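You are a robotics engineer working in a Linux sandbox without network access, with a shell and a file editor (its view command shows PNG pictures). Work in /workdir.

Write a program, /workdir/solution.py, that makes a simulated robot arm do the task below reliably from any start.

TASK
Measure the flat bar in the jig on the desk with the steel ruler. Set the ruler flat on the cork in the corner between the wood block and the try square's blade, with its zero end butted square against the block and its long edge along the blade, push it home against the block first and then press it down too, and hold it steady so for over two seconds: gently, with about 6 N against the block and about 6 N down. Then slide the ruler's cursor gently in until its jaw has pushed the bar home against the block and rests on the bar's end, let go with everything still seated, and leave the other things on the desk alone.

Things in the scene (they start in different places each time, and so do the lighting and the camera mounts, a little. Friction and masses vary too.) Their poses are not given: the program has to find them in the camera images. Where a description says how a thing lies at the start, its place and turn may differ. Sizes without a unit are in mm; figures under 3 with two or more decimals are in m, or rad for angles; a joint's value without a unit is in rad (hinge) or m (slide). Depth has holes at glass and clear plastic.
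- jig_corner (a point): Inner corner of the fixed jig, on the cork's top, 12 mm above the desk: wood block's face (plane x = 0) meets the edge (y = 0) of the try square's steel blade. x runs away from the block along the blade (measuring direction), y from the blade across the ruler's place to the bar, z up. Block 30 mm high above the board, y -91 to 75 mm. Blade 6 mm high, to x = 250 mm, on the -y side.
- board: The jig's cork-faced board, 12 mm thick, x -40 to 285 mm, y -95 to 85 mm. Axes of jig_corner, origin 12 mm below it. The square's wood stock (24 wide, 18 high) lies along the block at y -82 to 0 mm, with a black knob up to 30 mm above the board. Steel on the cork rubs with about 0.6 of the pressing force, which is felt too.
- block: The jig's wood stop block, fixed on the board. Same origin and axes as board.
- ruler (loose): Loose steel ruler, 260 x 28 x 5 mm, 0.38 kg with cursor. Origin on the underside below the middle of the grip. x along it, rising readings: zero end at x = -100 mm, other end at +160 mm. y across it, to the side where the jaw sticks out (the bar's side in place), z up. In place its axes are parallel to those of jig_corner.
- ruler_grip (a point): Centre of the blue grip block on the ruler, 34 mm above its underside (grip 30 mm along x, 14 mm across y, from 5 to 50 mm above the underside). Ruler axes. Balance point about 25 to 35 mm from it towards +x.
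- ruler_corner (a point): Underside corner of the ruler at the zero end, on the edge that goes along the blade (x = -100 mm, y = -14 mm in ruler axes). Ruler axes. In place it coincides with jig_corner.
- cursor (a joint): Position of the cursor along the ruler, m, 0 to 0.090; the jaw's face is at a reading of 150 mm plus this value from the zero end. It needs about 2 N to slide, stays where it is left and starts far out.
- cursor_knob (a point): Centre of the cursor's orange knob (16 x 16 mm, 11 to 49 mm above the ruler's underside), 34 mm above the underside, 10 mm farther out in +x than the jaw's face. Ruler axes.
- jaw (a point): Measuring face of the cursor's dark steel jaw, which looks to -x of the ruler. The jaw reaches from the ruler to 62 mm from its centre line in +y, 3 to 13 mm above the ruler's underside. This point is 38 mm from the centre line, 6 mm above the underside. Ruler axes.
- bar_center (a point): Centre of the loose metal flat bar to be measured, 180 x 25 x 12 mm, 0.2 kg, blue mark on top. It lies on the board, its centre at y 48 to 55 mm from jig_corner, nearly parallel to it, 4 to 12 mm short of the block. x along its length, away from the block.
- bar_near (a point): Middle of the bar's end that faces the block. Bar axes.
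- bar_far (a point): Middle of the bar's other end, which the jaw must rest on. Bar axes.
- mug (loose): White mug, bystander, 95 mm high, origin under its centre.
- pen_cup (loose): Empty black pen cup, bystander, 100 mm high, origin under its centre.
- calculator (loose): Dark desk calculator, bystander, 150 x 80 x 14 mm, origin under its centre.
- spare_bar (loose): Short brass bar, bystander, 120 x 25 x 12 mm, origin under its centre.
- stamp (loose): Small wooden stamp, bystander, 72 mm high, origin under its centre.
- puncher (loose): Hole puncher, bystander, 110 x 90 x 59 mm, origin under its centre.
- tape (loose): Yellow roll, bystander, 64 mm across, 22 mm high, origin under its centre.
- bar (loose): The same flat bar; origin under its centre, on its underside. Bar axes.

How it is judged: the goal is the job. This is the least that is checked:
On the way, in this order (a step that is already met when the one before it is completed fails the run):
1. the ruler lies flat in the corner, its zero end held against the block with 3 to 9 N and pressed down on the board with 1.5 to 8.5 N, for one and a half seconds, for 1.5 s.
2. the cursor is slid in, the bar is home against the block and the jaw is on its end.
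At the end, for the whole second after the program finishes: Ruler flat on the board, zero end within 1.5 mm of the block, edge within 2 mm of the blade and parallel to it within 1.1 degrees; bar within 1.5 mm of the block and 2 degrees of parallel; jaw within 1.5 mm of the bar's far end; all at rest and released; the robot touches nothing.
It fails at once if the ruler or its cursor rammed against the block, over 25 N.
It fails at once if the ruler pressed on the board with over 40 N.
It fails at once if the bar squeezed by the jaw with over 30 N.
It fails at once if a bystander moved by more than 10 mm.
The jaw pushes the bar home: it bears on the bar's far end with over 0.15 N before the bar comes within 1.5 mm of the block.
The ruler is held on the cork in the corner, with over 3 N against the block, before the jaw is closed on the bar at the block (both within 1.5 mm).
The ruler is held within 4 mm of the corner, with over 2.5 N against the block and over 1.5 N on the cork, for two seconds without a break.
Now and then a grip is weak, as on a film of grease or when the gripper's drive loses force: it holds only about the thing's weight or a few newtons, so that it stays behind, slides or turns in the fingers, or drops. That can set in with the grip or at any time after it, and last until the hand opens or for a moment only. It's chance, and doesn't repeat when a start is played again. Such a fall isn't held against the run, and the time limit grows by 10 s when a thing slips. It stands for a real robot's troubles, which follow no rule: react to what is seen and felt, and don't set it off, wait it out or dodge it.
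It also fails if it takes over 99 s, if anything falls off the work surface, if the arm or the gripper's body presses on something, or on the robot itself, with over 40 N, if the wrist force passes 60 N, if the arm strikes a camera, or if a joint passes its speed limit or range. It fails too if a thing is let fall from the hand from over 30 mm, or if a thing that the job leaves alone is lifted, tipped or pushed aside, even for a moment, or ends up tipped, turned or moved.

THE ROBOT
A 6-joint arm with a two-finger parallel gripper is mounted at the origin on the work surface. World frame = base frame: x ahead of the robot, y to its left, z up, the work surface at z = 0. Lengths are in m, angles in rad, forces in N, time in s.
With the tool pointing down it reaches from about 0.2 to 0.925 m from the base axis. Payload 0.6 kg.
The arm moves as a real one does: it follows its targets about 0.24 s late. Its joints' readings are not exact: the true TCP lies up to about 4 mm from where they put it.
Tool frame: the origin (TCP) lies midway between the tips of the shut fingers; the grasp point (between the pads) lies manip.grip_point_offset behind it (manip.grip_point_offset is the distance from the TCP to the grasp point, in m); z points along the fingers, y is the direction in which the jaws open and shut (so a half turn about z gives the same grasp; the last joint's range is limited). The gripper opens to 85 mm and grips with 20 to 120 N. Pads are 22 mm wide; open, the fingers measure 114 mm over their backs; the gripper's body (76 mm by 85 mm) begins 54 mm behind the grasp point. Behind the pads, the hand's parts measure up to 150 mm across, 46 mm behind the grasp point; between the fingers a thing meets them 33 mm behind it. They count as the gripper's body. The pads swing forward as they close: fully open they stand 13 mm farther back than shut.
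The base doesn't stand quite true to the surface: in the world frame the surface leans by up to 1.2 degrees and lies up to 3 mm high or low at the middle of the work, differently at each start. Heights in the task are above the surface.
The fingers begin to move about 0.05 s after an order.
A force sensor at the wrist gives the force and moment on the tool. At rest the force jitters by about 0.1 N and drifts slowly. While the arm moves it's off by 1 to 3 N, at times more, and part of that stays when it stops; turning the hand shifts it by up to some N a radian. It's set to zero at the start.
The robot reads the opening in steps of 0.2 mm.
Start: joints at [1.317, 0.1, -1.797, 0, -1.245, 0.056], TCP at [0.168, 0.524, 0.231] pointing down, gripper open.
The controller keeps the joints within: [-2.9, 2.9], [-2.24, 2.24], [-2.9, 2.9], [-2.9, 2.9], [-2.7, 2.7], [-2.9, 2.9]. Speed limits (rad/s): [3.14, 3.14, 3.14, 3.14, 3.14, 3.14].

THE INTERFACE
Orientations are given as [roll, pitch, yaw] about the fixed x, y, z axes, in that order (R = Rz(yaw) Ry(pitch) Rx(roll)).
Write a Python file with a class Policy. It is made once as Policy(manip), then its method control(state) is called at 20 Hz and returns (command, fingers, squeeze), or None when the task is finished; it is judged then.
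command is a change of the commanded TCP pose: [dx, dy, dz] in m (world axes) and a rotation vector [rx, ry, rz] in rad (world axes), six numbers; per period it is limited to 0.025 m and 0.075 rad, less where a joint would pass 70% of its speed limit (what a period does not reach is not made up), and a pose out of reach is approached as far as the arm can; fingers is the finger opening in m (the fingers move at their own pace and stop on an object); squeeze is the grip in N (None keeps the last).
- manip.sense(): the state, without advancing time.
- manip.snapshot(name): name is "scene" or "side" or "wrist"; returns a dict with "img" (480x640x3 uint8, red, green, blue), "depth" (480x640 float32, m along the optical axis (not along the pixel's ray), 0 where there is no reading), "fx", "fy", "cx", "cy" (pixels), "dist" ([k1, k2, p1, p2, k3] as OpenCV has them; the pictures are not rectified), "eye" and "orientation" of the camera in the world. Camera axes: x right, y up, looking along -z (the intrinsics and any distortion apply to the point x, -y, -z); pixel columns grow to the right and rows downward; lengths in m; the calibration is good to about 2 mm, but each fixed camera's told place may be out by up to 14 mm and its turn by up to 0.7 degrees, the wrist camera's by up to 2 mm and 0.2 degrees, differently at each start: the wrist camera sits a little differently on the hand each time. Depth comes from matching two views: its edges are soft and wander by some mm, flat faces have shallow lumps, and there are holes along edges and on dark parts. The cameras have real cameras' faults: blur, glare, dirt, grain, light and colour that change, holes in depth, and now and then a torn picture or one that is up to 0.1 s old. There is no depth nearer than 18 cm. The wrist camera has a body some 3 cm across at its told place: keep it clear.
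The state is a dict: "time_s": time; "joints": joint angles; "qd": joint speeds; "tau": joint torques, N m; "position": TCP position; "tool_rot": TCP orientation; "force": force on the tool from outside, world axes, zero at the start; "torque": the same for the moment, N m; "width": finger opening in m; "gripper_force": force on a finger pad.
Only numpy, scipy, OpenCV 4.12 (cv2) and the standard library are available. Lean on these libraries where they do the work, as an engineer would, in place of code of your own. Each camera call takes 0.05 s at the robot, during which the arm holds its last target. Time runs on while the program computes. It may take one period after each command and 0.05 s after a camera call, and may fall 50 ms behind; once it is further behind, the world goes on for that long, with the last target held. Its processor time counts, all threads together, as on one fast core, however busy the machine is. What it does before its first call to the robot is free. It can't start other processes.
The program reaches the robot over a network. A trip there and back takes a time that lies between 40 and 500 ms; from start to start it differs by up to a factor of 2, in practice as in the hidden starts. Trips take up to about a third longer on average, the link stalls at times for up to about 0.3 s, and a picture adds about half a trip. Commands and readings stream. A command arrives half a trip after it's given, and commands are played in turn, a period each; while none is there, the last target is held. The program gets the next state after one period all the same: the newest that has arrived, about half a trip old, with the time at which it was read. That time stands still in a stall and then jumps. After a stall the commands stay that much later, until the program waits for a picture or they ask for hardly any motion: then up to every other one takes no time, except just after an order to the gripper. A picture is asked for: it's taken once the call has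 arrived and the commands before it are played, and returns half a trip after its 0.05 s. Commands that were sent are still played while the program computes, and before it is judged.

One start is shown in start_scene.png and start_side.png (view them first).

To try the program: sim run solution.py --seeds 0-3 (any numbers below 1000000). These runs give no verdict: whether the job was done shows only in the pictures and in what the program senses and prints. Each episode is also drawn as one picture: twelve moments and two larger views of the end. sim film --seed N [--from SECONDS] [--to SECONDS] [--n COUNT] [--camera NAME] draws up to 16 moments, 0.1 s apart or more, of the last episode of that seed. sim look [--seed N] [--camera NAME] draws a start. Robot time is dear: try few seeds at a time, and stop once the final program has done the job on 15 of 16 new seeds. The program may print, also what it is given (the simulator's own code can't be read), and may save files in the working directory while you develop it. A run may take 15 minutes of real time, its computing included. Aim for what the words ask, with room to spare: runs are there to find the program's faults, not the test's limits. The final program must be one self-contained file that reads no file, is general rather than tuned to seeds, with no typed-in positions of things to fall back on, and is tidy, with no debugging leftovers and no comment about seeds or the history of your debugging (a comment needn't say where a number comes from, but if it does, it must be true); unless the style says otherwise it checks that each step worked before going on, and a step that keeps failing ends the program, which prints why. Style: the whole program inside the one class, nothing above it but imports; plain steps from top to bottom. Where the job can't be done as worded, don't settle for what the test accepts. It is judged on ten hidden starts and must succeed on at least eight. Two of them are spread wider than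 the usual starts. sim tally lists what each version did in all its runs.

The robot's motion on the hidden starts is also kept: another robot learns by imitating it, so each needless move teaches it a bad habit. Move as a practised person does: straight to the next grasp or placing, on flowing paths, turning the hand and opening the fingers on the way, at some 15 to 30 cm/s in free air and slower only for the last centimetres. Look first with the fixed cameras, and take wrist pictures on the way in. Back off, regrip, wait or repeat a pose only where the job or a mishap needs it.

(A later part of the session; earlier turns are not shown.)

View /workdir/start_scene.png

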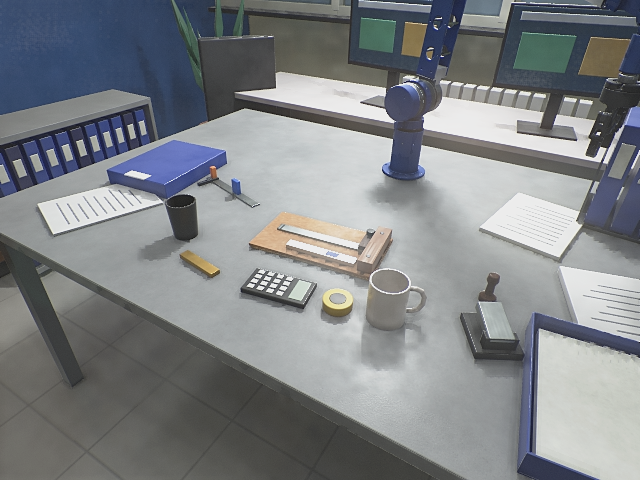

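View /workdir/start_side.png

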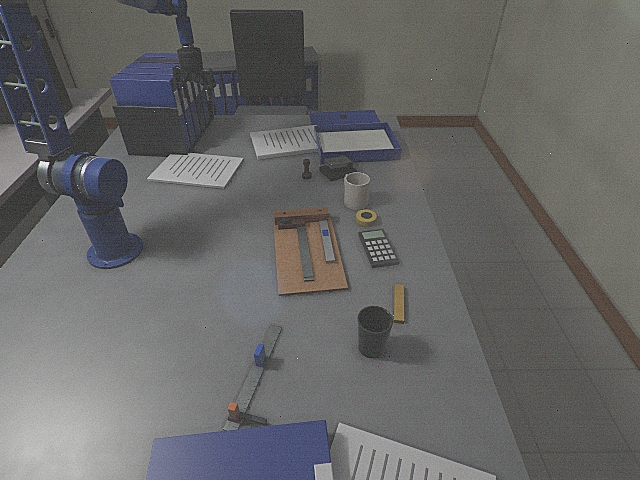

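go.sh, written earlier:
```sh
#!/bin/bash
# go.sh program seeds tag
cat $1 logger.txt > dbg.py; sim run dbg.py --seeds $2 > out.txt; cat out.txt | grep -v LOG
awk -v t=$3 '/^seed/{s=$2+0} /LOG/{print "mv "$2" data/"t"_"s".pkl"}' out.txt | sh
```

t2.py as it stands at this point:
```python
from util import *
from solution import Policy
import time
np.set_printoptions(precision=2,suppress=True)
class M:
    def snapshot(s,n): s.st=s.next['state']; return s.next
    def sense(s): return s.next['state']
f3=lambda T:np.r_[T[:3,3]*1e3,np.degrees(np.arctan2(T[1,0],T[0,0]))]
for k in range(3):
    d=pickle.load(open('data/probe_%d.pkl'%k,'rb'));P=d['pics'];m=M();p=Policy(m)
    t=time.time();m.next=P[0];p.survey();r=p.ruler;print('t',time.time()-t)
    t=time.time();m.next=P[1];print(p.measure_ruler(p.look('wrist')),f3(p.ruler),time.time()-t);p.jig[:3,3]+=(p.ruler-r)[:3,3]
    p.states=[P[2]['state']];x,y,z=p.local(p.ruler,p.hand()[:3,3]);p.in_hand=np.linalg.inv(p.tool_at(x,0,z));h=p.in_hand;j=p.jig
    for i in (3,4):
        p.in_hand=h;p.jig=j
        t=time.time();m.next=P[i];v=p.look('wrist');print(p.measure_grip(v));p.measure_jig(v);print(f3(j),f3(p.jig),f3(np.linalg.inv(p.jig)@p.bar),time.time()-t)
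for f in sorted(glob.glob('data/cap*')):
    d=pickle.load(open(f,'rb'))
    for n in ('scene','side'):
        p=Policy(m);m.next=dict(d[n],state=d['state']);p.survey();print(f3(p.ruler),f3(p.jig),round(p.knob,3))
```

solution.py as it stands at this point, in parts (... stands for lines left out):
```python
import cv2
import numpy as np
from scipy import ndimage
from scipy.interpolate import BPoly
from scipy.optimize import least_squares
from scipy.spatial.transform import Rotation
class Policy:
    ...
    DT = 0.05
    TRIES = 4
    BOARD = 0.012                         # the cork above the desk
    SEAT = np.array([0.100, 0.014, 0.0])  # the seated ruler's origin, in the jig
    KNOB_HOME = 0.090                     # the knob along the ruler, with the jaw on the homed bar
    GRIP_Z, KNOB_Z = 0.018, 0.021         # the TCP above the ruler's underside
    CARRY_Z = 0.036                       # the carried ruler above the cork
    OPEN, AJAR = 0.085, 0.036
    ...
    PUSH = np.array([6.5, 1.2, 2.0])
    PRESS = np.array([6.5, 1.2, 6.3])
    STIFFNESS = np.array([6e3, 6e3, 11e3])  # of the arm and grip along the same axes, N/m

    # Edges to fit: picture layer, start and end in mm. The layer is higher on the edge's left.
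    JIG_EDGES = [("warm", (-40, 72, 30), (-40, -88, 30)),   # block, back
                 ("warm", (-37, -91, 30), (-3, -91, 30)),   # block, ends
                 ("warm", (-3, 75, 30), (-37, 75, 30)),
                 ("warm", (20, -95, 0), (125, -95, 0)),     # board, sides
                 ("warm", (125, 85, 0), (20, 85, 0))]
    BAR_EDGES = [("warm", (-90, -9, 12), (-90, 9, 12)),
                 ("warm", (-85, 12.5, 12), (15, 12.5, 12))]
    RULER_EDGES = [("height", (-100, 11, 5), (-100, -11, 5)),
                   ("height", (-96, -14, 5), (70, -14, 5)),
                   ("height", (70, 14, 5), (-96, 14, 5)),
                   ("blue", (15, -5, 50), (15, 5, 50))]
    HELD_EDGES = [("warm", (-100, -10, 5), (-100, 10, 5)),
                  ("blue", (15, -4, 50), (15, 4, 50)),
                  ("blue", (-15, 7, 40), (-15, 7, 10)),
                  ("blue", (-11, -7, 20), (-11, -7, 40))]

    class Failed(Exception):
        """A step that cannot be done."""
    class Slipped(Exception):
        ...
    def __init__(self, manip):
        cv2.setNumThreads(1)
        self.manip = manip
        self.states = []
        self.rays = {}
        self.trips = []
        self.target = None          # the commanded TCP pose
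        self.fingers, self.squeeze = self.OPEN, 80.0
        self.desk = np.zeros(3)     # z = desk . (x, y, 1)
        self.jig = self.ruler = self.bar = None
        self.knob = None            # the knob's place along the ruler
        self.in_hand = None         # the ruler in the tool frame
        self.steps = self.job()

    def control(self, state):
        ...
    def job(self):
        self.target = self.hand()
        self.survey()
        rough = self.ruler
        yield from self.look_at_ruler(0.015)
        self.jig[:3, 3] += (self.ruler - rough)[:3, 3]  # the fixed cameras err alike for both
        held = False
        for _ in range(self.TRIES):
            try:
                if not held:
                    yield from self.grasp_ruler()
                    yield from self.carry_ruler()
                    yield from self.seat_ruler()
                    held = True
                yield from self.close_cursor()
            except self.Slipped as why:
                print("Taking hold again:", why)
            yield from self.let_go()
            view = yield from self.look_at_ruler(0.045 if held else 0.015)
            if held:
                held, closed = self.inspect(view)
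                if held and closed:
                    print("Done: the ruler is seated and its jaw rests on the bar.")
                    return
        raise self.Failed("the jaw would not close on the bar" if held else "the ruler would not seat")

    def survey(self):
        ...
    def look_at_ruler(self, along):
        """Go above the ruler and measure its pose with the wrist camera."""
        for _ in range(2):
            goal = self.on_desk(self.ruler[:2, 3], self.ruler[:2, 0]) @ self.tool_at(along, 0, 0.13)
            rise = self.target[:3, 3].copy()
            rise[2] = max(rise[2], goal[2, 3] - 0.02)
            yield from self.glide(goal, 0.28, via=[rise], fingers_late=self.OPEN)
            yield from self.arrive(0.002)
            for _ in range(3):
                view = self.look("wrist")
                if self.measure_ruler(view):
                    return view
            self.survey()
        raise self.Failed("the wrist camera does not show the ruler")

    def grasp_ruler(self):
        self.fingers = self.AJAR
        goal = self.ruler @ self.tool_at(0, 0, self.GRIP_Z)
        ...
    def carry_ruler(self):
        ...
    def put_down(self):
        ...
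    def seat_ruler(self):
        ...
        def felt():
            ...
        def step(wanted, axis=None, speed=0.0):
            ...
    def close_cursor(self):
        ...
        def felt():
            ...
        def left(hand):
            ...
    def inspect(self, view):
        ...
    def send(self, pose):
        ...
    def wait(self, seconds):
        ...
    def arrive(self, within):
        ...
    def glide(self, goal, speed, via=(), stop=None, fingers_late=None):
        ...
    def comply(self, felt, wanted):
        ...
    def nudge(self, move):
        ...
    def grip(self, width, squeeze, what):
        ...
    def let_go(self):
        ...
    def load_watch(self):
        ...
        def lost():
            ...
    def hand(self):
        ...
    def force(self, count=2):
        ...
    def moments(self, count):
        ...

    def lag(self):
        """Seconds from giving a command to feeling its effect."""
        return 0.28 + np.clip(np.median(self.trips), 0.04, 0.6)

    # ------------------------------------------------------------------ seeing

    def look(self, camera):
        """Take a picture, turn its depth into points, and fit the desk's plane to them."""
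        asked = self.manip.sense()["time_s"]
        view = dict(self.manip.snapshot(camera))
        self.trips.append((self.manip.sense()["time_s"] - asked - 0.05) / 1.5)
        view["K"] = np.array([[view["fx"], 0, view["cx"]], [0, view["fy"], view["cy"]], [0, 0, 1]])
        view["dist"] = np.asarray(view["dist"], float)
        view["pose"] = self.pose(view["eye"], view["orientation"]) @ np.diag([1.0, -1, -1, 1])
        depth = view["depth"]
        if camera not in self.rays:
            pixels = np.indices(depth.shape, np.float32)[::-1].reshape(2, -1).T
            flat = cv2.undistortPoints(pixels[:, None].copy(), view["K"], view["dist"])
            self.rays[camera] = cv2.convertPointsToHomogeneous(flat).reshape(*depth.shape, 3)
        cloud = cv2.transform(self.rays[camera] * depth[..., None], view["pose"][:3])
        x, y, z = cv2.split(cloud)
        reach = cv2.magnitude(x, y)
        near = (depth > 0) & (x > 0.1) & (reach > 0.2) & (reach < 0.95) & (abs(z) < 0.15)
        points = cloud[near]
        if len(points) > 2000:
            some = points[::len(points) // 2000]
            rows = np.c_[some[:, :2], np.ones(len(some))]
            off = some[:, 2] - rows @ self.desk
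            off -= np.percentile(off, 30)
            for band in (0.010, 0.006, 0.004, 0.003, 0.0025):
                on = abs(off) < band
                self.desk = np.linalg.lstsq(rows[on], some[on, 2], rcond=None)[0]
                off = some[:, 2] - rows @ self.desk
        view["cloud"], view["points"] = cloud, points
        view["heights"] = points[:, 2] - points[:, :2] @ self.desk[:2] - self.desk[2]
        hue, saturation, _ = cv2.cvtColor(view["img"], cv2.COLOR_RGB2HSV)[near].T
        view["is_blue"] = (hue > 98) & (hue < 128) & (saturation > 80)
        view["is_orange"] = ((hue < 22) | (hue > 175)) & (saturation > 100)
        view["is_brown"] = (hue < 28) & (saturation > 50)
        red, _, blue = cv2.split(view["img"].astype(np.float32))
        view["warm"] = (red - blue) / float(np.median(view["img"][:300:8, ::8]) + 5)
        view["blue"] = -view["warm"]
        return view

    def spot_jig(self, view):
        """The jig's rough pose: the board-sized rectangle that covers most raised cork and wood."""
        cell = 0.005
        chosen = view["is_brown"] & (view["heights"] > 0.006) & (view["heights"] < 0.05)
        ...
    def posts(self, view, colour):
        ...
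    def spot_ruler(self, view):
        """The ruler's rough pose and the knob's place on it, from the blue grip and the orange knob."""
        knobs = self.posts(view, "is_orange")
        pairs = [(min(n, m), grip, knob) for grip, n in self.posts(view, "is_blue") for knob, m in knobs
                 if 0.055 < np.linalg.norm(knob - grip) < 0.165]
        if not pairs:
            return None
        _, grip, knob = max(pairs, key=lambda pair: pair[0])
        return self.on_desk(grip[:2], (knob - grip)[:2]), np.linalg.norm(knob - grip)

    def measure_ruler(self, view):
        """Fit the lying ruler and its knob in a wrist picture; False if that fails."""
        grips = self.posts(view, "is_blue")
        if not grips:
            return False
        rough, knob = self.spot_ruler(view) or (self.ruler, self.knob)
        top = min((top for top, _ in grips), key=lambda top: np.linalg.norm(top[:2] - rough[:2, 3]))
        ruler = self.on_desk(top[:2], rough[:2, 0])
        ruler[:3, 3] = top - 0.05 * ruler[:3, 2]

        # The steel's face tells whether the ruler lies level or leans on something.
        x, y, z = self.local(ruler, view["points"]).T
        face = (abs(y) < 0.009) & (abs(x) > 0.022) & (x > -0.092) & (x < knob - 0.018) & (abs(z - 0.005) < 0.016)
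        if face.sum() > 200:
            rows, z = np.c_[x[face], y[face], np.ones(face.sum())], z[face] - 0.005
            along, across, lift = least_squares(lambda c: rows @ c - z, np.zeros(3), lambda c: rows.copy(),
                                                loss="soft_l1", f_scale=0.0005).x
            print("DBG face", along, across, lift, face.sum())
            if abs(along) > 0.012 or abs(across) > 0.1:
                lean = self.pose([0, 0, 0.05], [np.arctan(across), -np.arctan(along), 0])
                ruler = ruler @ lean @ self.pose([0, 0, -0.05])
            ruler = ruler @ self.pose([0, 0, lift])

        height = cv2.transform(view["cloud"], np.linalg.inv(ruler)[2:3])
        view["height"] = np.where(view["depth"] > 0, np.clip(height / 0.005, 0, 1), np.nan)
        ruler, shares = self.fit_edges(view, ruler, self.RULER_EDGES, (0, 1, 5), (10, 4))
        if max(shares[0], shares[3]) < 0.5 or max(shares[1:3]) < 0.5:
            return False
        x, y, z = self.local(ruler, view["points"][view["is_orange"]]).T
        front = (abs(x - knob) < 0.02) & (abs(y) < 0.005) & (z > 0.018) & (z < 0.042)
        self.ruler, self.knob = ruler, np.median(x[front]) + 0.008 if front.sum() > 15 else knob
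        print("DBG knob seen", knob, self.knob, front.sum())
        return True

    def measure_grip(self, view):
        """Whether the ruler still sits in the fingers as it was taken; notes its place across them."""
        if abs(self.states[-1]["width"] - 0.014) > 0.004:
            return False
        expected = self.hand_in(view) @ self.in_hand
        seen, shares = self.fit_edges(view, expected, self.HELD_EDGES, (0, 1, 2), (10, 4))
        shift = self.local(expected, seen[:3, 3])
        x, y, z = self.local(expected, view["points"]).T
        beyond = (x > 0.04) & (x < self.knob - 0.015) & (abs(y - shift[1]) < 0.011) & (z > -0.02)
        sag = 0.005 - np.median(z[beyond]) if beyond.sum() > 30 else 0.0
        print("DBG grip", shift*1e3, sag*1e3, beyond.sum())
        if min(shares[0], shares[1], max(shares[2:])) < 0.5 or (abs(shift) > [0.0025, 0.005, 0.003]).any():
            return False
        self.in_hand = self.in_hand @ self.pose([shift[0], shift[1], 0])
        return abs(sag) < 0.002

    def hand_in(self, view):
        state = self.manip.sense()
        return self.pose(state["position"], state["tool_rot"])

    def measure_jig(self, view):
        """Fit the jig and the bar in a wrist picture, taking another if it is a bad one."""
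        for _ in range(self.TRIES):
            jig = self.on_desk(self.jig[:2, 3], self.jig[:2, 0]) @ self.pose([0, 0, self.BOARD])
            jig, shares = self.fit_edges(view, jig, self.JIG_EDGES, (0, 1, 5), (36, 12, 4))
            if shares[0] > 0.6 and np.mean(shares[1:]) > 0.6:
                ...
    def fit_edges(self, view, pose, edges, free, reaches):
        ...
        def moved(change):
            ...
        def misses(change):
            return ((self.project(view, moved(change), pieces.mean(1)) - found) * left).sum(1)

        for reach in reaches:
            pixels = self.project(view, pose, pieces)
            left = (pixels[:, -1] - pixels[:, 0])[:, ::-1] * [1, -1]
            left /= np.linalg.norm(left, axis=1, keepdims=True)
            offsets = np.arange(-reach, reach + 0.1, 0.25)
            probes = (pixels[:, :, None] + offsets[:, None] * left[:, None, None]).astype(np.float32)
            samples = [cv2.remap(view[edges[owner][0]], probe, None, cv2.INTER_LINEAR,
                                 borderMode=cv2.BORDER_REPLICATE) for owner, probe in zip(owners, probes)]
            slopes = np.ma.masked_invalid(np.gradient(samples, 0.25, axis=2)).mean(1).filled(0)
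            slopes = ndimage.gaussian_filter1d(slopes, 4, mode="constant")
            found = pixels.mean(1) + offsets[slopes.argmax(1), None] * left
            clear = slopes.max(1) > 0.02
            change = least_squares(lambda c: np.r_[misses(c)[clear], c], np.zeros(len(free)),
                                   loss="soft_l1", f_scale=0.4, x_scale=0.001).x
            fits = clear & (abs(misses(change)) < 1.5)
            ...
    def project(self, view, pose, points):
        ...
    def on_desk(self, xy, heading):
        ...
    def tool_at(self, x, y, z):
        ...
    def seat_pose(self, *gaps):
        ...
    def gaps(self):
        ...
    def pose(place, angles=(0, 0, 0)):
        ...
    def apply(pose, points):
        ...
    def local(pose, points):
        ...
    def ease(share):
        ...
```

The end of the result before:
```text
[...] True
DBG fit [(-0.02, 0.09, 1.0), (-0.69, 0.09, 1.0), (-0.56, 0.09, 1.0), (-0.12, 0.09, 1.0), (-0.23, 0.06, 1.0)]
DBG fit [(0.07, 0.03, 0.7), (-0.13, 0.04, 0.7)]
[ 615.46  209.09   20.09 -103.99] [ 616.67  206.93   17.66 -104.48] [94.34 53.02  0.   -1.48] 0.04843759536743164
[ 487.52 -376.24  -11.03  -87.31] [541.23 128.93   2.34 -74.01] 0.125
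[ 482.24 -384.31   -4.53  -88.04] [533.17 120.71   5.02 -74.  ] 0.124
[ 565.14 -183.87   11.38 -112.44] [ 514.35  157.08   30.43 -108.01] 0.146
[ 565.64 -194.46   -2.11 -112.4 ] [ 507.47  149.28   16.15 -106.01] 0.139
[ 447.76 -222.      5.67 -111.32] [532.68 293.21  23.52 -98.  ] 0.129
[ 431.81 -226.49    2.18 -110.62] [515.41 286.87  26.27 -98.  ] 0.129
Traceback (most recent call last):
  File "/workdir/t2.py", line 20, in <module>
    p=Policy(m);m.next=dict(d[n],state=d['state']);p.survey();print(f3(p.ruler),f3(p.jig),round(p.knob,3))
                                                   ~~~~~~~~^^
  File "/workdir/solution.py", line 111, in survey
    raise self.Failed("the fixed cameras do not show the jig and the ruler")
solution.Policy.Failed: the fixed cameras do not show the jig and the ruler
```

```bash
cd /workdir; python3 - <<'E'
s=open('solution.py').read()
def rep(a,b):
    global s
    assert s.count(a)==1,a
    s=s.replace(a,b)
rep('''[("warm", (-90, -9, 12), (-90, 9, 12)),
                 ("warm", (-85''','''[("wood", (-90, -9, 12), (-90, 9, 12)),
                 ("wood", (-85''')
rep('[("warm", (-100, -10, 5)','[("wood", (-100, -10, 5)')
rep('''        red, _, blue = cv2.split(view["img"].astype(np.float32))
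        view["warm"] = (red - blue) / float(np.median(view["img"][:300:8, ::8]) + 5)
        view["blue"] = -view["warm"]
''','''        red, _, blue = cv2.split(view["img"] / np.float32(np.median(view["img"][:300:8, ::8]) + 5))
        view["warm"], view["blue"] = red - blue, blue - red  # blind to shadows on grey things
        view["wood"] = red - 2 * blue                        # blind to shadows on wood and cork
''')
rep('''    def hand_in(self, view):
        state = self.manip.sense()
        return self.pose(state["position"], state["tool_rot"])

''','')
rep('self.hand_in(view) @ self.in_hand','view["pose"] @ self.mount @ self.in_hand')
rep('''        self.survey()
        rough =''','''        self.survey()
        self.mount = np.linalg.inv(self.picture("wrist")["pose"]) @ self.target
        rough =''')
rep('''        self.steps = self.job()''','''        self.mount = None           # the tool in the wrist camera's frame
        self.steps = self.job()''')
rep('''    def look(self, camera):
        """Take a picture, turn its depth into points, and fit the desk's plane to them."""
''','''    def picture(self, camera):
        """A snapshot with its camera's matrix and pose as OpenCV has them. It also times the link."""
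''')
rep('''        depth = view["depth"]
''','''        return view

    def look(self, camera):
        """Take a picture, add its points and colour layers, and fit the desk's plane to it."""
        view = self.picture(camera)
        depth = view["depth"]
''')
open('solution.py','w').write(s)
t=open('t2.py').read()
t=t.replace("    for i in (3,4):","    m.next=P[4];p.mount=np.linalg.inv(p.picture('wrist')['pose'])@p.pose(P[4]['state']['position'],P[4]['state']['tool_rot'])\n    for i in (3,4):")
t=t.replace("p.survey();print(f3(p.ruler),f3(p.jig),round(p.knob,3))","v=p.look(n);print(n,p.spot_jig(v) is not None,p.spot_ruler(v) is not None,[(a,int(b)) for a,b in p.posts(v,'is_blue')],[(a,int(b)) for a,b in p.posts(v,'is_orange')])")
open('t2.py','w').write(t)
E
python3 t2.py
```

```text
t 0.146867036819458
DBG face 0.00024325984624791192 0.002123646927495232 0.0004822051665651861 2457
DBG fit [(-0.25, 0.31, 1.0), (-0.01, 0.31, 1.0), (-0.0, 0.31, 1.0), (-0.51, 0.12, 1.0)]
DBG knob seen 0.13910412603783281 0.14110949729873568 133
True [ 570.41 -189.72    4.46 -111.99] 0.12511968612670898
DBG fit [(-0.0, 0.22, 1.0), (-0.09, 0.12, 1.0), (-0.62, 0.05, 1.0), (-0.92, 0.05, 1.0)]
DBG grip [ 0.23  0.92 -1.62] 0.13388220281934562 290
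True
DBG fit [(-0.06, 0.1, 1.0), (-1.03, 0.09, 1.0), (-0.47, 0.1, 1.0), (-0.26, 0.09, 1.0), (-0.25, 0.08, 1.0)]
DBG fit [(-0.08, 0.21, 1.0), (-0.04, 0.3, 1.0)]
[ 512.12  151.76   22.65 -106.01] [ 513.4   151.61   20.32 -106.88] [96.55 53.94  0.    0.65] 0.05811715126037598
DBG fit [(-0.08, 0.23, 1.0), (-0.01, 0.12, 1.0), (-0.61, 0.05, 1.0), (-0.91, 0.05, 1.0)]
DBG grip [ 0.19  0.77 -1.56] 0.09772835108417047 283
True
DBG fit [(-0.02, 0.11, 1.0), (-1.02, 0.09, 1.0), (-0.48, 0.1, 1.0), (-0.24, 0.09, 1.0), (-0.26, 0.08, 1.0)]
DBG fit [(0.07, 0.18, 1.0), (-0.03, 0.3, 1.0)]
[ 512.12  151.76   22.65 -106.01] [ 513.39  151.54   20.28 -106.85] [96.28 53.86  0.    0.58] 0.06168246269226074
t 0.11088347434997559
DBG face 6.593371913159635e-05 0.0032871619961238213 0.0006744303032389732 2363
DBG fit [(-1.04, 0.3, 1.0), (0.01, 0.31, 1.0), (0.01, 0.3, 1.0), (-0.46, 0.11, 1.0)]
DBG knob seen 0.12350730535805232 0.125503646046958 142
True [ 479.73 -376.83    5.78  -88.09] 0.11391234397888184
DBG fit [(-0.23, 0.36, 1.0), (-0.01, 0.12, 1.0), (-1.44, 0.15, 1.0), (-0.81, 0.15, 1.0)]
DBG grip [ 0.55 -0.89 -0.83] 0.13603580774226245 373
True
DBG fit [(-0.01, 0.08, 1.0), (-1.09, 0.1, 1.0), (-0.91, 0.1, 1.0), (-0.26, 0.11, 1.0), (-0.24, 0.11, 1.0)]
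DBG fit [(0.21, 0.16, 1.0), (-0.09, 0.25, 1.0)]
[532.51 125.1   15.47 -74.  ] [533.89 128.04  16.29 -74.98] [92.16 50.14  0.   -0.58] 0.11418795585632324
DBG fit [(-0.15, 0.38, 1.0), (-0.01, 0.13, 1.0), (-1.39, 0.15, 0.7), (-0.88, 0.16, 1.0)]
DBG grip [ 0.59 -0.9  -0.95] 0.13529079691571977 362
True
DBG fit [(0.02, 0.09, 1.0), (-0.84, 0.1, 1.0), (-0.66, 0.1, 1.0), (-0.08, 0.11, 1.0), (-0.17, 0.11, 1.0)]
DBG fit [(-0.0, 0.16, 1.0), (0.05, 0.27, 1.0)]
[532.51 125.1   15.47 -74.  ] [533.87 127.88  16.33 -74.93] [92.14 50.02  0.   -0.69] 0.0702672004699707
t 0.0764627456665039
DBG face 0.0002778966146435964 0.004068304560756126 0.00027261746014348805 2123
DBG fit [(-0.55, 0.3, 1.0), (-0.01, 0.31, 1.0), (0.02, 0.31, 1.0), (-0.2, 0.12, 1.0)]
DBG knob seen 0.12570236326549605 0.1288844128697379 122
True [ 481.57 -232.68   -1.71 -104.56] 0.07404327392578125
DBG fit [(-0.35, 0.15, 1.0), (-0.01, 0.08, 1.0), (-0.91, 0.04, 1.0), (-0.6, 0.05, 1.0)]
DBG grip [ 1.06  0.34 -1.17] -0.10484648403429661 288
True
DBG fit [(0.01, 0.09, 1.0), (-0.52, 0.09, 1.0), (-0.23, 0.08, 1.0), (-0.01, 0.09, 1.0), (-0.24, 0.06, 1.0)]
DBG fit [(-0.0, 0.13, 1.0), (-0.02, 0.19, 1.0)]
[ 615.46  209.09   20.09 -103.99] [ 616.71  207.06   17.62 -104.5 ] [94.94 52.8   0.   -1.52] 0.06946992874145508
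DBG fit [(-0.35, 0.15, 1.0), (-0.01, 0.08, 1.0), (-1.11, 0.04, 1.0), (-0.63, 0.05, 1.0)]
DBG grip [ 1.12  0.39 -1.15] -0.08777043509765586 296
True
DBG fit [(-0.02, 0.09, 1.0), (-0.69, 0.09, 1.0), (-0.56, 0.09, 1.0), (-0.12, 0.09, 1.0), (-0.23, 0.06, 1.0)]
DBG fit [(-0.2, 0.11, 1.0), (0.0, 0.19, 1.0)]
[ 615.46  209.09   20.09 -103.99] [ 616.67  206.93   17.66 -104.48] [95.   52.73  0.   -1.51] 0.06955146789550781
scene True True [(array([ 0.49, -0.38,  0.03]), 76)] [(array([ 0.49, -0.5 ,  0.03]), 26)]
side True True [(array([ 0.48, -0.38,  0.04]), 118), (array([0.61, 0.71, 0.03]), 50)] [(array([0.46, 0.1 , 0.03]), 11), (array([ 0.49, -0.51,  0.04]), 66)]
scene True True [(array([ 0.57, -0.18,  0.06]), 54)] [(array([ 0.51, -0.32,  0.05]), 25)]
side True True [(array([ 0.57, -0.19,  0.05]), 89), (array([0.59, 0.72, 0.05]), 64)] [(array([0.48, 0.4 , 0.07]), 18), (array([ 0.51, -0.32,  0.04]), 70)]
scene True True [(array([ 0.45, -0.22,  0.05]), 66), (array([0.56, 0.42, 0.07]), 9), (array([ 0.71, -0.36,  0.09]), 10), (array([ 0.76, -0.32,  0.07]), 14)] [(array([ 0.4 , -0.34,  0.05]), 36), (array([0.46, 0.31, 0.05]), 13), (array([0.56, 0.42, 0.08]), 29)]
side True True [(array([ 0.43, -0.23,  0.05]), 106), (array([0.59, 0.72, 0.06]), 47)] [(array([ 0.39, -0.35,  0.05]), 52), (array([0.54, 0.41, 0.08]), 28)]
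scene False True [(array([ 0.56, -0.21,  0.04]), 90), (array([0.68, 0.48, 0.03]), 12)] [(array([ 0.61, -0.35,  0.04]), 38)]
side True True [(array([0.11, 0.84, 0.06]), 27), (array([ 0.57, -0.21,  0.03]), 76), (array([0.6 , 0.71, 0.03]), 17)] [(array([0.5 , 0.45, 0.05]), 32), (array([ 0.61, -0.35,  0.04]), 83)]
scene True True [(array([ 0.51, -0.25,  0.06]), 68), (array([0.68, 0.48, 0.05]), 12)] [(array([ 0.5 , -0.38,  0.06]), 39), (array([0.62, 0.16, 0.05]), 8)]
side True True [(array([ 0.51, -0.26,  0.05]), 70), (array([0.59, 0.72, 0.05]), 22), (array([ 0.7 , -0.33,  0.08]), 12)] [(array([ 0.5 , -0.39,  0.05]), 81), (array([0.5 , 0.41, 0.07]), 31), (array([ 0.72, -0.4 ,  0.07]), 10)]
scene True True [(array([ 0.47, -0.22,  0.03]), 69)] [(array([ 0.44, -0.35,  0.02]), 35)]
side True True [(array([0.1 , 0.73, 0.09]), 11), (array([ 0.49, -0.23,  0.04]), 75), (array([0.6 , 0.73, 0.06]), 25)] [(array([ 0.46, -0.35,  0.04]), 79), (array([0.52, 0.43, 0.07]), 15)]
scene True True [(array([ 0.52, -0.37,  0.05]), 59), (array([ 0.58, -0.68,  0.05]), 15)] [(array([ 0.57, -0.5 ,  0.05]), 23)]
side True True [(array([0.1 , 0.74, 0.1 ]), 23), (array([ 0.51, -0.37,  0.05]), 106), (array([0.6 , 0.73, 0.05]), 25)] [(array([ 0.55, -0.5 ,  0.05]), 87)]
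scene True True [(array([ 0.48, -0.26,  0.05]), 41), (array([0.52, 0.46, 0.05]), 14), (array([0.68, 0.48, 0.03]), 12)] [(array([ 0.41, -0.36,  0.04]), 32), (array([0.53, 0.45, 0.06]), 89), (array([0.56, 0.24, 0.04]), 30)]
side True True [(array([ 0.47, -0.27,  0.04]), 125), (array([0.58, 0.73, 0.04]), 43)] [(array([ 0.4 , -0.36,  0.05]), 77), (array([0.41, 0.22, 0.04]), 14)]
scene True True [(array([ 0.29, -0.77,  0.03]), 8), (array([ 0.49, -0.24,  0.05]), 85), (array([0.52, 0.49, 0.07]), 9), (array([ 0.59, -0.65,  0.04]), 10)] [(array([ 0.49, -0.37,  0.04]), 40)]
side True True [(array([ 0.48, -0.25,  0.05]), 87), (array([0.59, 0.73, 0.06]), 55)] [(array([ 0.49, -0.37,  0.04]), 67), (array([0.51, 0.48, 0.08]), 27), (array([0.63, 0.28, 0.05]), 21)]
scene True True [(array([ 0.52, -0.25,  0.04]), 62), (array([0.71, 0.45, 0.03]), 16)] [(array([ 0.47, -0.36,  0.04]), 34)]
side True True [(array([ 0.5 , -0.27,  0.05]), 102), (array([0.6 , 0.71, 0.03]), 52)] [(array([0.36, 0.2 , 0.04]), 15), (array([ 0.45, -0.38,  0.05]), 83), (array([0.51, 0.44, 0.05]), 9)]
```

```bash
cd /workdir; cat > ed.py <<'E'
s=open('solution.py').read()
def rep(a,b):
    global s
    assert s.count(a)==1,(s.count(a),a)
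    s=s.replace(a,b)
def between(a,b,new):
    global s
    i=s.index(a);j=s.index(b,i);s=s[:i]+new+s[j:]
def save(): open('solution.py','w').write(s)
E
python3 - <<'E'
from ed import *
between('''        points = cloud[near]
''','''        view["warm"], view["blue"]''','''        points, image = cloud[near], view["img"]
        if len(points) > 2000:
            stride = len(points) // 2000
            some = points[::stride]
            rows = np.c_[some[:, :2], np.ones(len(some))]
            off = some[:, 2] - rows @ self.desk
            off -= np.percentile(off, 30)
            for band in (0.010, 0.006, 0.004, 0.003, 0.0025):
                on = abs(off) < band
                self.desk = np.linalg.lstsq(rows[on], some[on, 2], rcond=None)[0]
                off = some[:, 2] - rows @ self.desk
            grey = np.median(image.reshape(-1, 3)[np.flatnonzero(near)[::stride][on]], axis=0)
            image = cv2.transform(image, np.diag(100 / (grey + 1)))  # white balance on the desk
        view["cloud"], view["points"] = cloud, points
        view["heights"] = points[:, 2] - points[:, :2] @ self.desk[:2] - self.desk[2]
        hue, saturation, value = (layer[near] for layer in cv2.split(cv2.cvtColor(image, cv2.COLOR_RGB2HSV)))
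        view["is_blue"] = (hue > 98) & (hue < 128) & (saturation > 70) & (value > 35)
        view["is_orange"] = ((hue < 22) | (hue > 175)) & (saturation > 90) & (value > 35)
        view["is_brown"] = (hue < 30) & (saturation > 35)
        red, _, blue = cv2.split(image / np.float32(100))
''')
between('''        pairs = [(min(n, m)''','''    def measure_ruler''','''        pairs = [(min(n, m), grip, knob - grip) for grip, n in self.posts(view, "is_blue") for knob, m in knobs
                 if 0.055 < np.linalg.norm(knob - grip) < 0.165]
        for _, grip, span in sorted(pairs, key=lambda pair: -pair[0]):
            ruler, knob = self.on_desk(grip[:2], span[:2]), np.linalg.norm(span)
            x, y, z = self.local(ruler, view["points"]).T
            steel = z[(abs(y) < 0.01) & (abs(x) > 0.022) & (x > -0.09) & (x < knob - 0.018)]
            if len(steel) > 20 and 0.002 < np.median(steel) < 0.032:
                return ruler, knob
        return None

''')
rep("abs(misses(change)) < 1.5","abs(misses(change)) < 2")
save()
E
python3 t2.py | tail -20 | cut -c1-200; ./go.sh solution.py 0-1 a
```

```text
scene True True [(array([ 0.49, -0.38,  0.03]), 76)] [(array([ 0.49, -0.5 ,  0.03]), 31)]
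side True True [(array([ 0.48, -0.38,  0.04]), 118), (array([0.61, 0.71, 0.03]), 50)] [(array([0.46, 0.11, 0.03]), 9), (array([ 0.49, -0.51,  0.04]), 68)]
scene True True [(array([ 0.57, -0.18,  0.06]), 56)] [(array([ 0.51, -0.32,  0.05]), 36)]
side True True [(array([ 0.57, -0.19,  0.05]), 93), (array([0.59, 0.72, 0.05]), 58)] [(array([0.47, 0.41, 0.07]), 25), (array([ 0.51, -0.32,  0.04]), 82)]
scene True True [(array([ 0.45, -0.22,  0.05]), 66), (array([0.67, 0.4 , 0.06]), 11)] [(array([ 0.4 , -0.34,  0.05]), 37), (array([0.56, 0.42, 0.08]), 10)]
side True True [(array([ 0.43, -0.23,  0.05]), 109), (array([0.59, 0.72, 0.06]), 48)] [(array([ 0.39, -0.35,  0.05]), 52)]
scene True True [(array([ 0.56, -0.21,  0.04]), 92)] [(array([ 0.61, -0.35,  0.04]), 40)]
side True True [(array([ 0.57, -0.21,  0.03]), 81), (array([0.61, 0.71, 0.03]), 32)] [(array([0.5 , 0.45, 0.05]), 18), (array([ 0.61, -0.35,  0.04]), 82)]
scene True True [(array([ 0.51, -0.25,  0.06]), 68)] [(array([ 0.5 , -0.38,  0.06]), 46)]
side True True [(array([ 0.51, -0.26,  0.05]), 75), (array([0.59, 0.72, 0.05]), 44)] [(array([ 0.5 , -0.39,  0.05]), 80), (array([0.51, 0.41, 0.07]), 21)]
scene True True [(array([ 0.47, -0.22,  0.03]), 69)] [(array([ 0.44, -0.35,  0.02]), 37)]
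side True True [(array([0.1 , 0.73, 0.09]), 12), (array([ 0.49, -0.23,  0.04]), 78), (array([0.6 , 0.73, 0.06]), 23)] [(array([ 0.46, -0.35,  0.04]), 82)]
scene True True [(array([ 0.52, -0.37,  0.05]), 63)] [(array([ 0.57, -0.51,  0.05]), 30)]
side True True [(array([0.1 , 0.74, 0.1 ]), 24), (array([0.11, 0.86, 0.09]), 46), (array([ 0.51, -0.37,  0.05]), 109), (array([0.6 , 0.73, 0.05]), 21)] [(array([0.53, 0.5 , 0.07]), 21), (array([ 0.55,
scene True True [(array([ 0.48, -0.26,  0.05]), 45)] [(array([ 0.41, -0.36,  0.04]), 34), (array([0.53, 0.45, 0.06]), 23), (array([0.56, 0.24, 0.03]), 65)]
side True True [(array([ 0.47, -0.27,  0.04]), 128), (array([0.58, 0.73, 0.04]), 56)] [(array([ 0.4 , -0.36,  0.05]), 82)]
scene True True [(array([ 0.29, -0.77,  0.03]), 8), (array([ 0.49, -0.24,  0.05]), 85)] [(array([ 0.49, -0.37,  0.04]), 43)]
side True True [(array([ 0.48, -0.25,  0.05]), 87), (array([0.59, 0.73, 0.06]), 54)] [(array([ 0.49, -0.37,  0.04]), 67), (array([0.51, 0.48, 0.08]), 32)]
scene True True [(array([ 0.52, -0.25,  0.04]), 62)] [(array([ 0.47, -0.36,  0.04]), 34), (array([0.52, 0.45, 0.06]), 16)]
side True True [(array([0.1 , 0.84, 0.08]), 29), (array([ 0.5 , -0.27,  0.05]), 94), (array([0.61, 0.71, 0.03]), 50)] [(array([ 0.45, -0.38,  0.05]), 88), (array([0.5 , 0.44, 0.06]), 30)]
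seed 0: ran (66.28 s, 0.45 s of it while the program computed)
  peaks (forces smoothed over 0.04 s; joint_speed as a share of its limit): {'wrist_N': 8.1, 'joint_speed': 0.23}
  printed:
    DBG face 0.00046604117513018416 0.00011169606267528099 0.0006317797420038818 2099
    DBG fit [(-0.54, 0.28, 1.0), (0.05, 0.31, 1.0), (-0.05, 0.3, 1.0), (-0.21, 0.11, 1.0)]
    DBG knob seen 0.1396457856465905 0.14119715481189005 107
    DBG fit [(-0.15, 0.24, 1.0), (0.07, 0.11, 1.0), (-1.0, 0.05, 1.0), (-0.74, 0.05, 1.0)]
    DBG grip [ 0.6976831   0.9610422  -1.52505158] 0.11741436415633935 250
    DBG fit [(0.01, 0.1, 1.0), (-1.24, 0.09, 1.0), (-0.51, 0.1, 1.0), (-0.24, 0.08, 1.0), (-0.26, 0.07, 1.0)]
    DBG fit [(-0.0, 0.21, 1.0), (-0.02, 0.29, 1.0)]
    DBG low 11.0083 [3.32306726 3.0227615  2.78530281] [0.0562132  0.19762241 0.32985642] 0.003
    DBG cork 13.8083 [3.32517316 3.03830826 0.01444066] [ 0.02678347 -0.60257303  1.55204681]
    DBG blade 15.5583 [ 3.29432269  0.01771033 -0.02708086] [-0.38403763  3.61167317  2.67831366]
    Taking hold again: the hand went on without the ruler
    DBG fit [(7.5, 0.0, 0.0), (-2.45, 0.0, 0.0), (10.63, 0.0, 0.0), (-0.1, 0.07, 1.0)]
    DBG fit [(7.5, 0.0, 0.0), (-2.35, 0.0, 0.0), (10.53, 0.0, 0.0), (-0.1, 0.07, 1.0)]
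    DBG fit [(7.43, 0.0, 0.0), (-2.42, 0.0, 0.0), (10.6, 0.0, 0.0), (-0.03, 0.07, 1.0)]
    DBG face 0.0005364247860043014 -0.0010661870368907657 0.0005839304423101693 2072
    DBG fit [(-4.48, 0.01, 0.0), (-1.85, 0.0, 0.1), (-0.09, 0.31, 1.0), (-0.07, 0.13, 1.0)]
    DBG knob seen 0.13968380251487017 0.14140631218982125 104
    DBG fit [(-0.07, 0.24, 1.0), (0.07, 0.12, 1.0), (-0.93, 0.06, 1.0), (-1.05, 0.05, 1.0)]
    DBG grip [ 0.76538468  0.96776175 -1.60035988] 0.2419186524910419 250
    DBG fit [(0.04, 0.1, 1.0), (-0.91, 0.1, 1.0), (-0.58, 0.1, 1.0), (-0.22, 0.09, 1.0), (-0.26, 0.07, 1.0)]
    DBG fit [(-0.14, 0.21, 1.0), (0.0, 0.29, 1.0)]
    DBG low 31.8167 [3.29652672 3.06606907 2.92232522] [0.03452409 0.18260344 0.55188262] 0.003
    DBG cork 34.6583 [3.30307842 3.0488405  0.20495174] [-0.02259955 -0.5227808   1.6948116 ]
    DBG blade 36.3 [3.30886375 0.24721815 0.17275392] [-0.49332186  3.35022052  3.0940355 ]
    Taking hold again: the hand went on without the ruler
    DBG face -4.182398153814305e-05 -0.0018583282047892067 0.0005371258594291093 2173
    DBG fit [(-2.81, 0.01, 0.0), (-2.09, 0.01, 0.2), (-0.24, 0.31, 1.0), (0.0, 0.14, 1.0)]
    DBG knob seen 0.13951160093736611 0.14141705761076395 117
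    Taking hold again: the ruler moved in the fingers on the way
    DBG face -0.00023661412031023105 -0.004347478485012994 0.0004818360972276947 2266
    DBG fit [(-0.76, 0.3, 1.0), (-0.26, 0.25, 1.0), (-0.49, 0.31, 1.0), (-0.49, 0.14, 1.0)]
    DBG knob seen 0.13919133816573895 0.1408396153190288 115
    DBG fit [(-0.1, 0.23, 1.0), (0.13, 0.11, 1.0), (-0.58, 0.05, 1.0), (-0.68, 0.05, 1.0)]
    DBG grip [ 0.26889003  0.82082627 -1.69657863] 0.2943027708174452 254
    DBG fit [(0.03, 0.1, 1.0), (-0.97, 0.09, 1.0), (-0.78, 0.1, 1.0), (-0.25, 0.08, 1.0), (-0.25, 0.07, 1.0)]
    DBG fit [(0.08, 0.21, 1.0), (0.0, 0.33, 1.0)]
    DBG low 53.5083 [3.33271749 3.04811796 2.82202642] [0.11899423 0.0132191  0.19544392] 0.003
    DBG cork 56.2083 [3.30387834 3.02050248 0.1239468 ] [ 0.00428265 -0.38671053  1.47783141]
    DBG blade 57.95 [ 3.32536046 -0.09491664  0.08910129] [-0.53265549  3.34250952  3.01098096]
    Taking hold again: the hand went on without the ruler
    DBG face -0.00046343790643613094 -0.0030933337434645575 0.0005603897483310278 2198
    DBG fit [(-3.8, 0.01, 0.0), (-1.13, 0.0, 0.0), (-0.08, 0.3, 1.0), (-0.16, 0.13, 1.0)]
    DBG knob seen 0.13924176478210712 0.141387639602209 111
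    Stopped: the ruler would not seat
seed 1: ran (68.29 s, 0.38 s of it while the program computed)
  peaks (forces smoothed over 0.04 s; joint_speed as a share of its limit): {'wrist_N': 9.77, 'joint_speed': 0.32}
  printed:
    DBG face 0.000374828129973255 0.0034031997641357135 0.0005179602663198295 2039
    DBG fit [(-0.14, 0.3, 1.0), (-0.03, 0.31, 1.0), (0.03, 0.32, 1.0), (-0.35, 0.12, 1.0)]
    DBG knob seen 0.12308555973675221 0.12564152435604903 105
    Taking hold again: the ruler moved in the fingers on the way
    DBG face 0.0004039855805744469 0.003949096097852853 0.0006498334321097337 1555
    DBG fit [(-0.76, 0.29, 1.0), (0.01, 0.31, 1.0), (-0.01, 0.3, 1.0), (-0.49, 0.15, 1.0)]
    DBG knob seen 0.12298011002117444 0.12598198869348665 114
    DBG fit [(-0.4, 0.15, 1.0), (-0.16, 0.12, 1.0), (-1.05, 0.17, 1.0), (-0.72, 0.16, 1.0)]
    DBG grip [ 1.24041859 -1.14179872 -1.22867018] 0.012583229420591938 327
    DBG fit [(-0.06, 0.41, 1.0), (-0.01, 0.13, 1.0), (-1.28, 0.17, 1.0), (-0.96, 0.16, 1.0)]
    DBG grip [-0.23004852  0.17359593 -0.60832065] 0.03857955149714348 330
    DBG fit [(0.0, 0.1, 1.0), (-0.73, 0.11, 1.0), (-0.78, 0.11, 1.0), (-0.24, 0.13, 1.0), (-0.26, 0.12, 1.0)]
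    DBG fit [(-0.05, 0.15, 1.0), (-0.07, 0.28, 1.0)]
    DBG low 17.875 [4.00425729 3.12171655 2.6520956 ] [-0.1018863   0.18196723 -0.06042869] 0.003
    DBG cork 20.375 [ 3.99408918  3.14068433 -0.04392335] [ 0.02157971 -0.39343688  1.31681873]
    DBG blade 22.125 [ 3.73182945 -0.04807674 -0.07470913] [-0.39841324  3.811199    4.25550995]
    Taking hold again: the hand went on without the ruler
    DBG face 0.0007142538926650956 0.005691873781239331 0.0004945228371335848 2301
    DBG fit [(-1.8, 0.04, 0.7), (-2.11, 0.01, 0.3), (-0.14, 0.3, 1.0), (-0.45, 0.14, 1.0)]
    DBG knob seen 0.12373194425127379 0.1253731347428343 124
    DBG fit [(0.01, 0.41, 1.0), (0.07, 0.14, 1.0), (-1.44, 0.17, 1.0), (-0.83, 0.16, 1.0)]
    DBG grip [ 0.15292466 -0.91008177 -0.98577629] 0.2956289376778911 343
    DBG fit [(0.07, 0.09, 1.0), (-0.96, 0.11, 1.0), (-1.03, 0.11, 1.0), (-0.28, 0.13, 1.0), (-0.23, 0.12, 1.0)]
    DBG fit [(0.09, 0.13, 1.0), (-0.08, 0.28, 1.0)]
    DBG low 38.5 [4.01965326 3.11423676 2.65235887] [0.07725853 0.27564121 0.20735464] 0.003
    DBG cork 40.95 [3.99028349 3.14247647 0.09362161] [-0.45112295 -0.3996565   1.20265281]
    DBG blade 42.8 [ 3.75532119 -0.14835068  0.07503945] [-0.75262911  3.93878164  3.61415819]
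    Taking hold again: the hand went on without the ruler
    DBG face 0.0009062009050904175 0.005298094344960163 0.0006080903761957344 2010
    DBG fit [(-1.99, 0.01, 0.3), (1.89, 0.01, 0.0), (0.05, 0.31, 1.0), (-0.26, 0.14, 1.0)]
    DBG knob seen 0.12368007205015451 0.12579113262310623 112
    DBG fit [(-0.3, 0.36, 1.0), (-0.01, 0.13, 1.0), (-1.31, 0.17, 1.0), (-0.97, 0.16, 1.0)]
    DBG grip [ 0.34184817 -0.97166591 -0.78895864] 0.13981461832086958 339
    DBG fit [(-0.22, 0.35, 1.0), (-0.01, 0.13, 1.0), (-1.29, 0.17, 1.0), (-0.96, 0.16, 1.0)]
    DBG grip [ 0.02527721  0.04066246 -0.74283078] 0.16260676042126765 333
    DBG fit [(-0.02, 0.1, 1.0), (-0.76, 0.11, 1.0), (-0.74, 0.11, 1.0), (-0.25, 0.13, 1.0), (-0.25, 0.13, 1.0)]
    DBG fit [(-0.08, 0.16, 1.0), (-0.08, 0.28, 1.0)]
    DBG low 55.6417 [4.09710607 3.11269669 2.68349989] [0.13252849 0.03916173 0.09303879] 0.003
    DBG cork 58.0417 [3.97915391 3.14398268 0.0818226 ] [-0.30806746 -0.19695134  1.21142431]
    DBG blade 59.8417 [ 3.74735117 -0.18942574  0.05046093] [-0.94694199  3.79487012  4.04219378]
    Taking hold again: the hand went on without the ruler
    DBG face 0.00022283755343052125 0.008178331572445347 0.0006229294193795521 2000
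    DBG fit [(-1.43, 0.12, 0.7), (-1.95, 0.0, 0.0), (0.03, 0.3, 1.0), (-0.44, 0.14, 1.0)]
    DBG knob seen 0.12381373519877364 0.12524494293078456 109
    Stopped: the ruler would not seat
seed 0 drawn, picture: /workdir/pics/film_15_0.png
seed 1 drawn, picture: /workdir/pics/film_15_1.png
2 run
```

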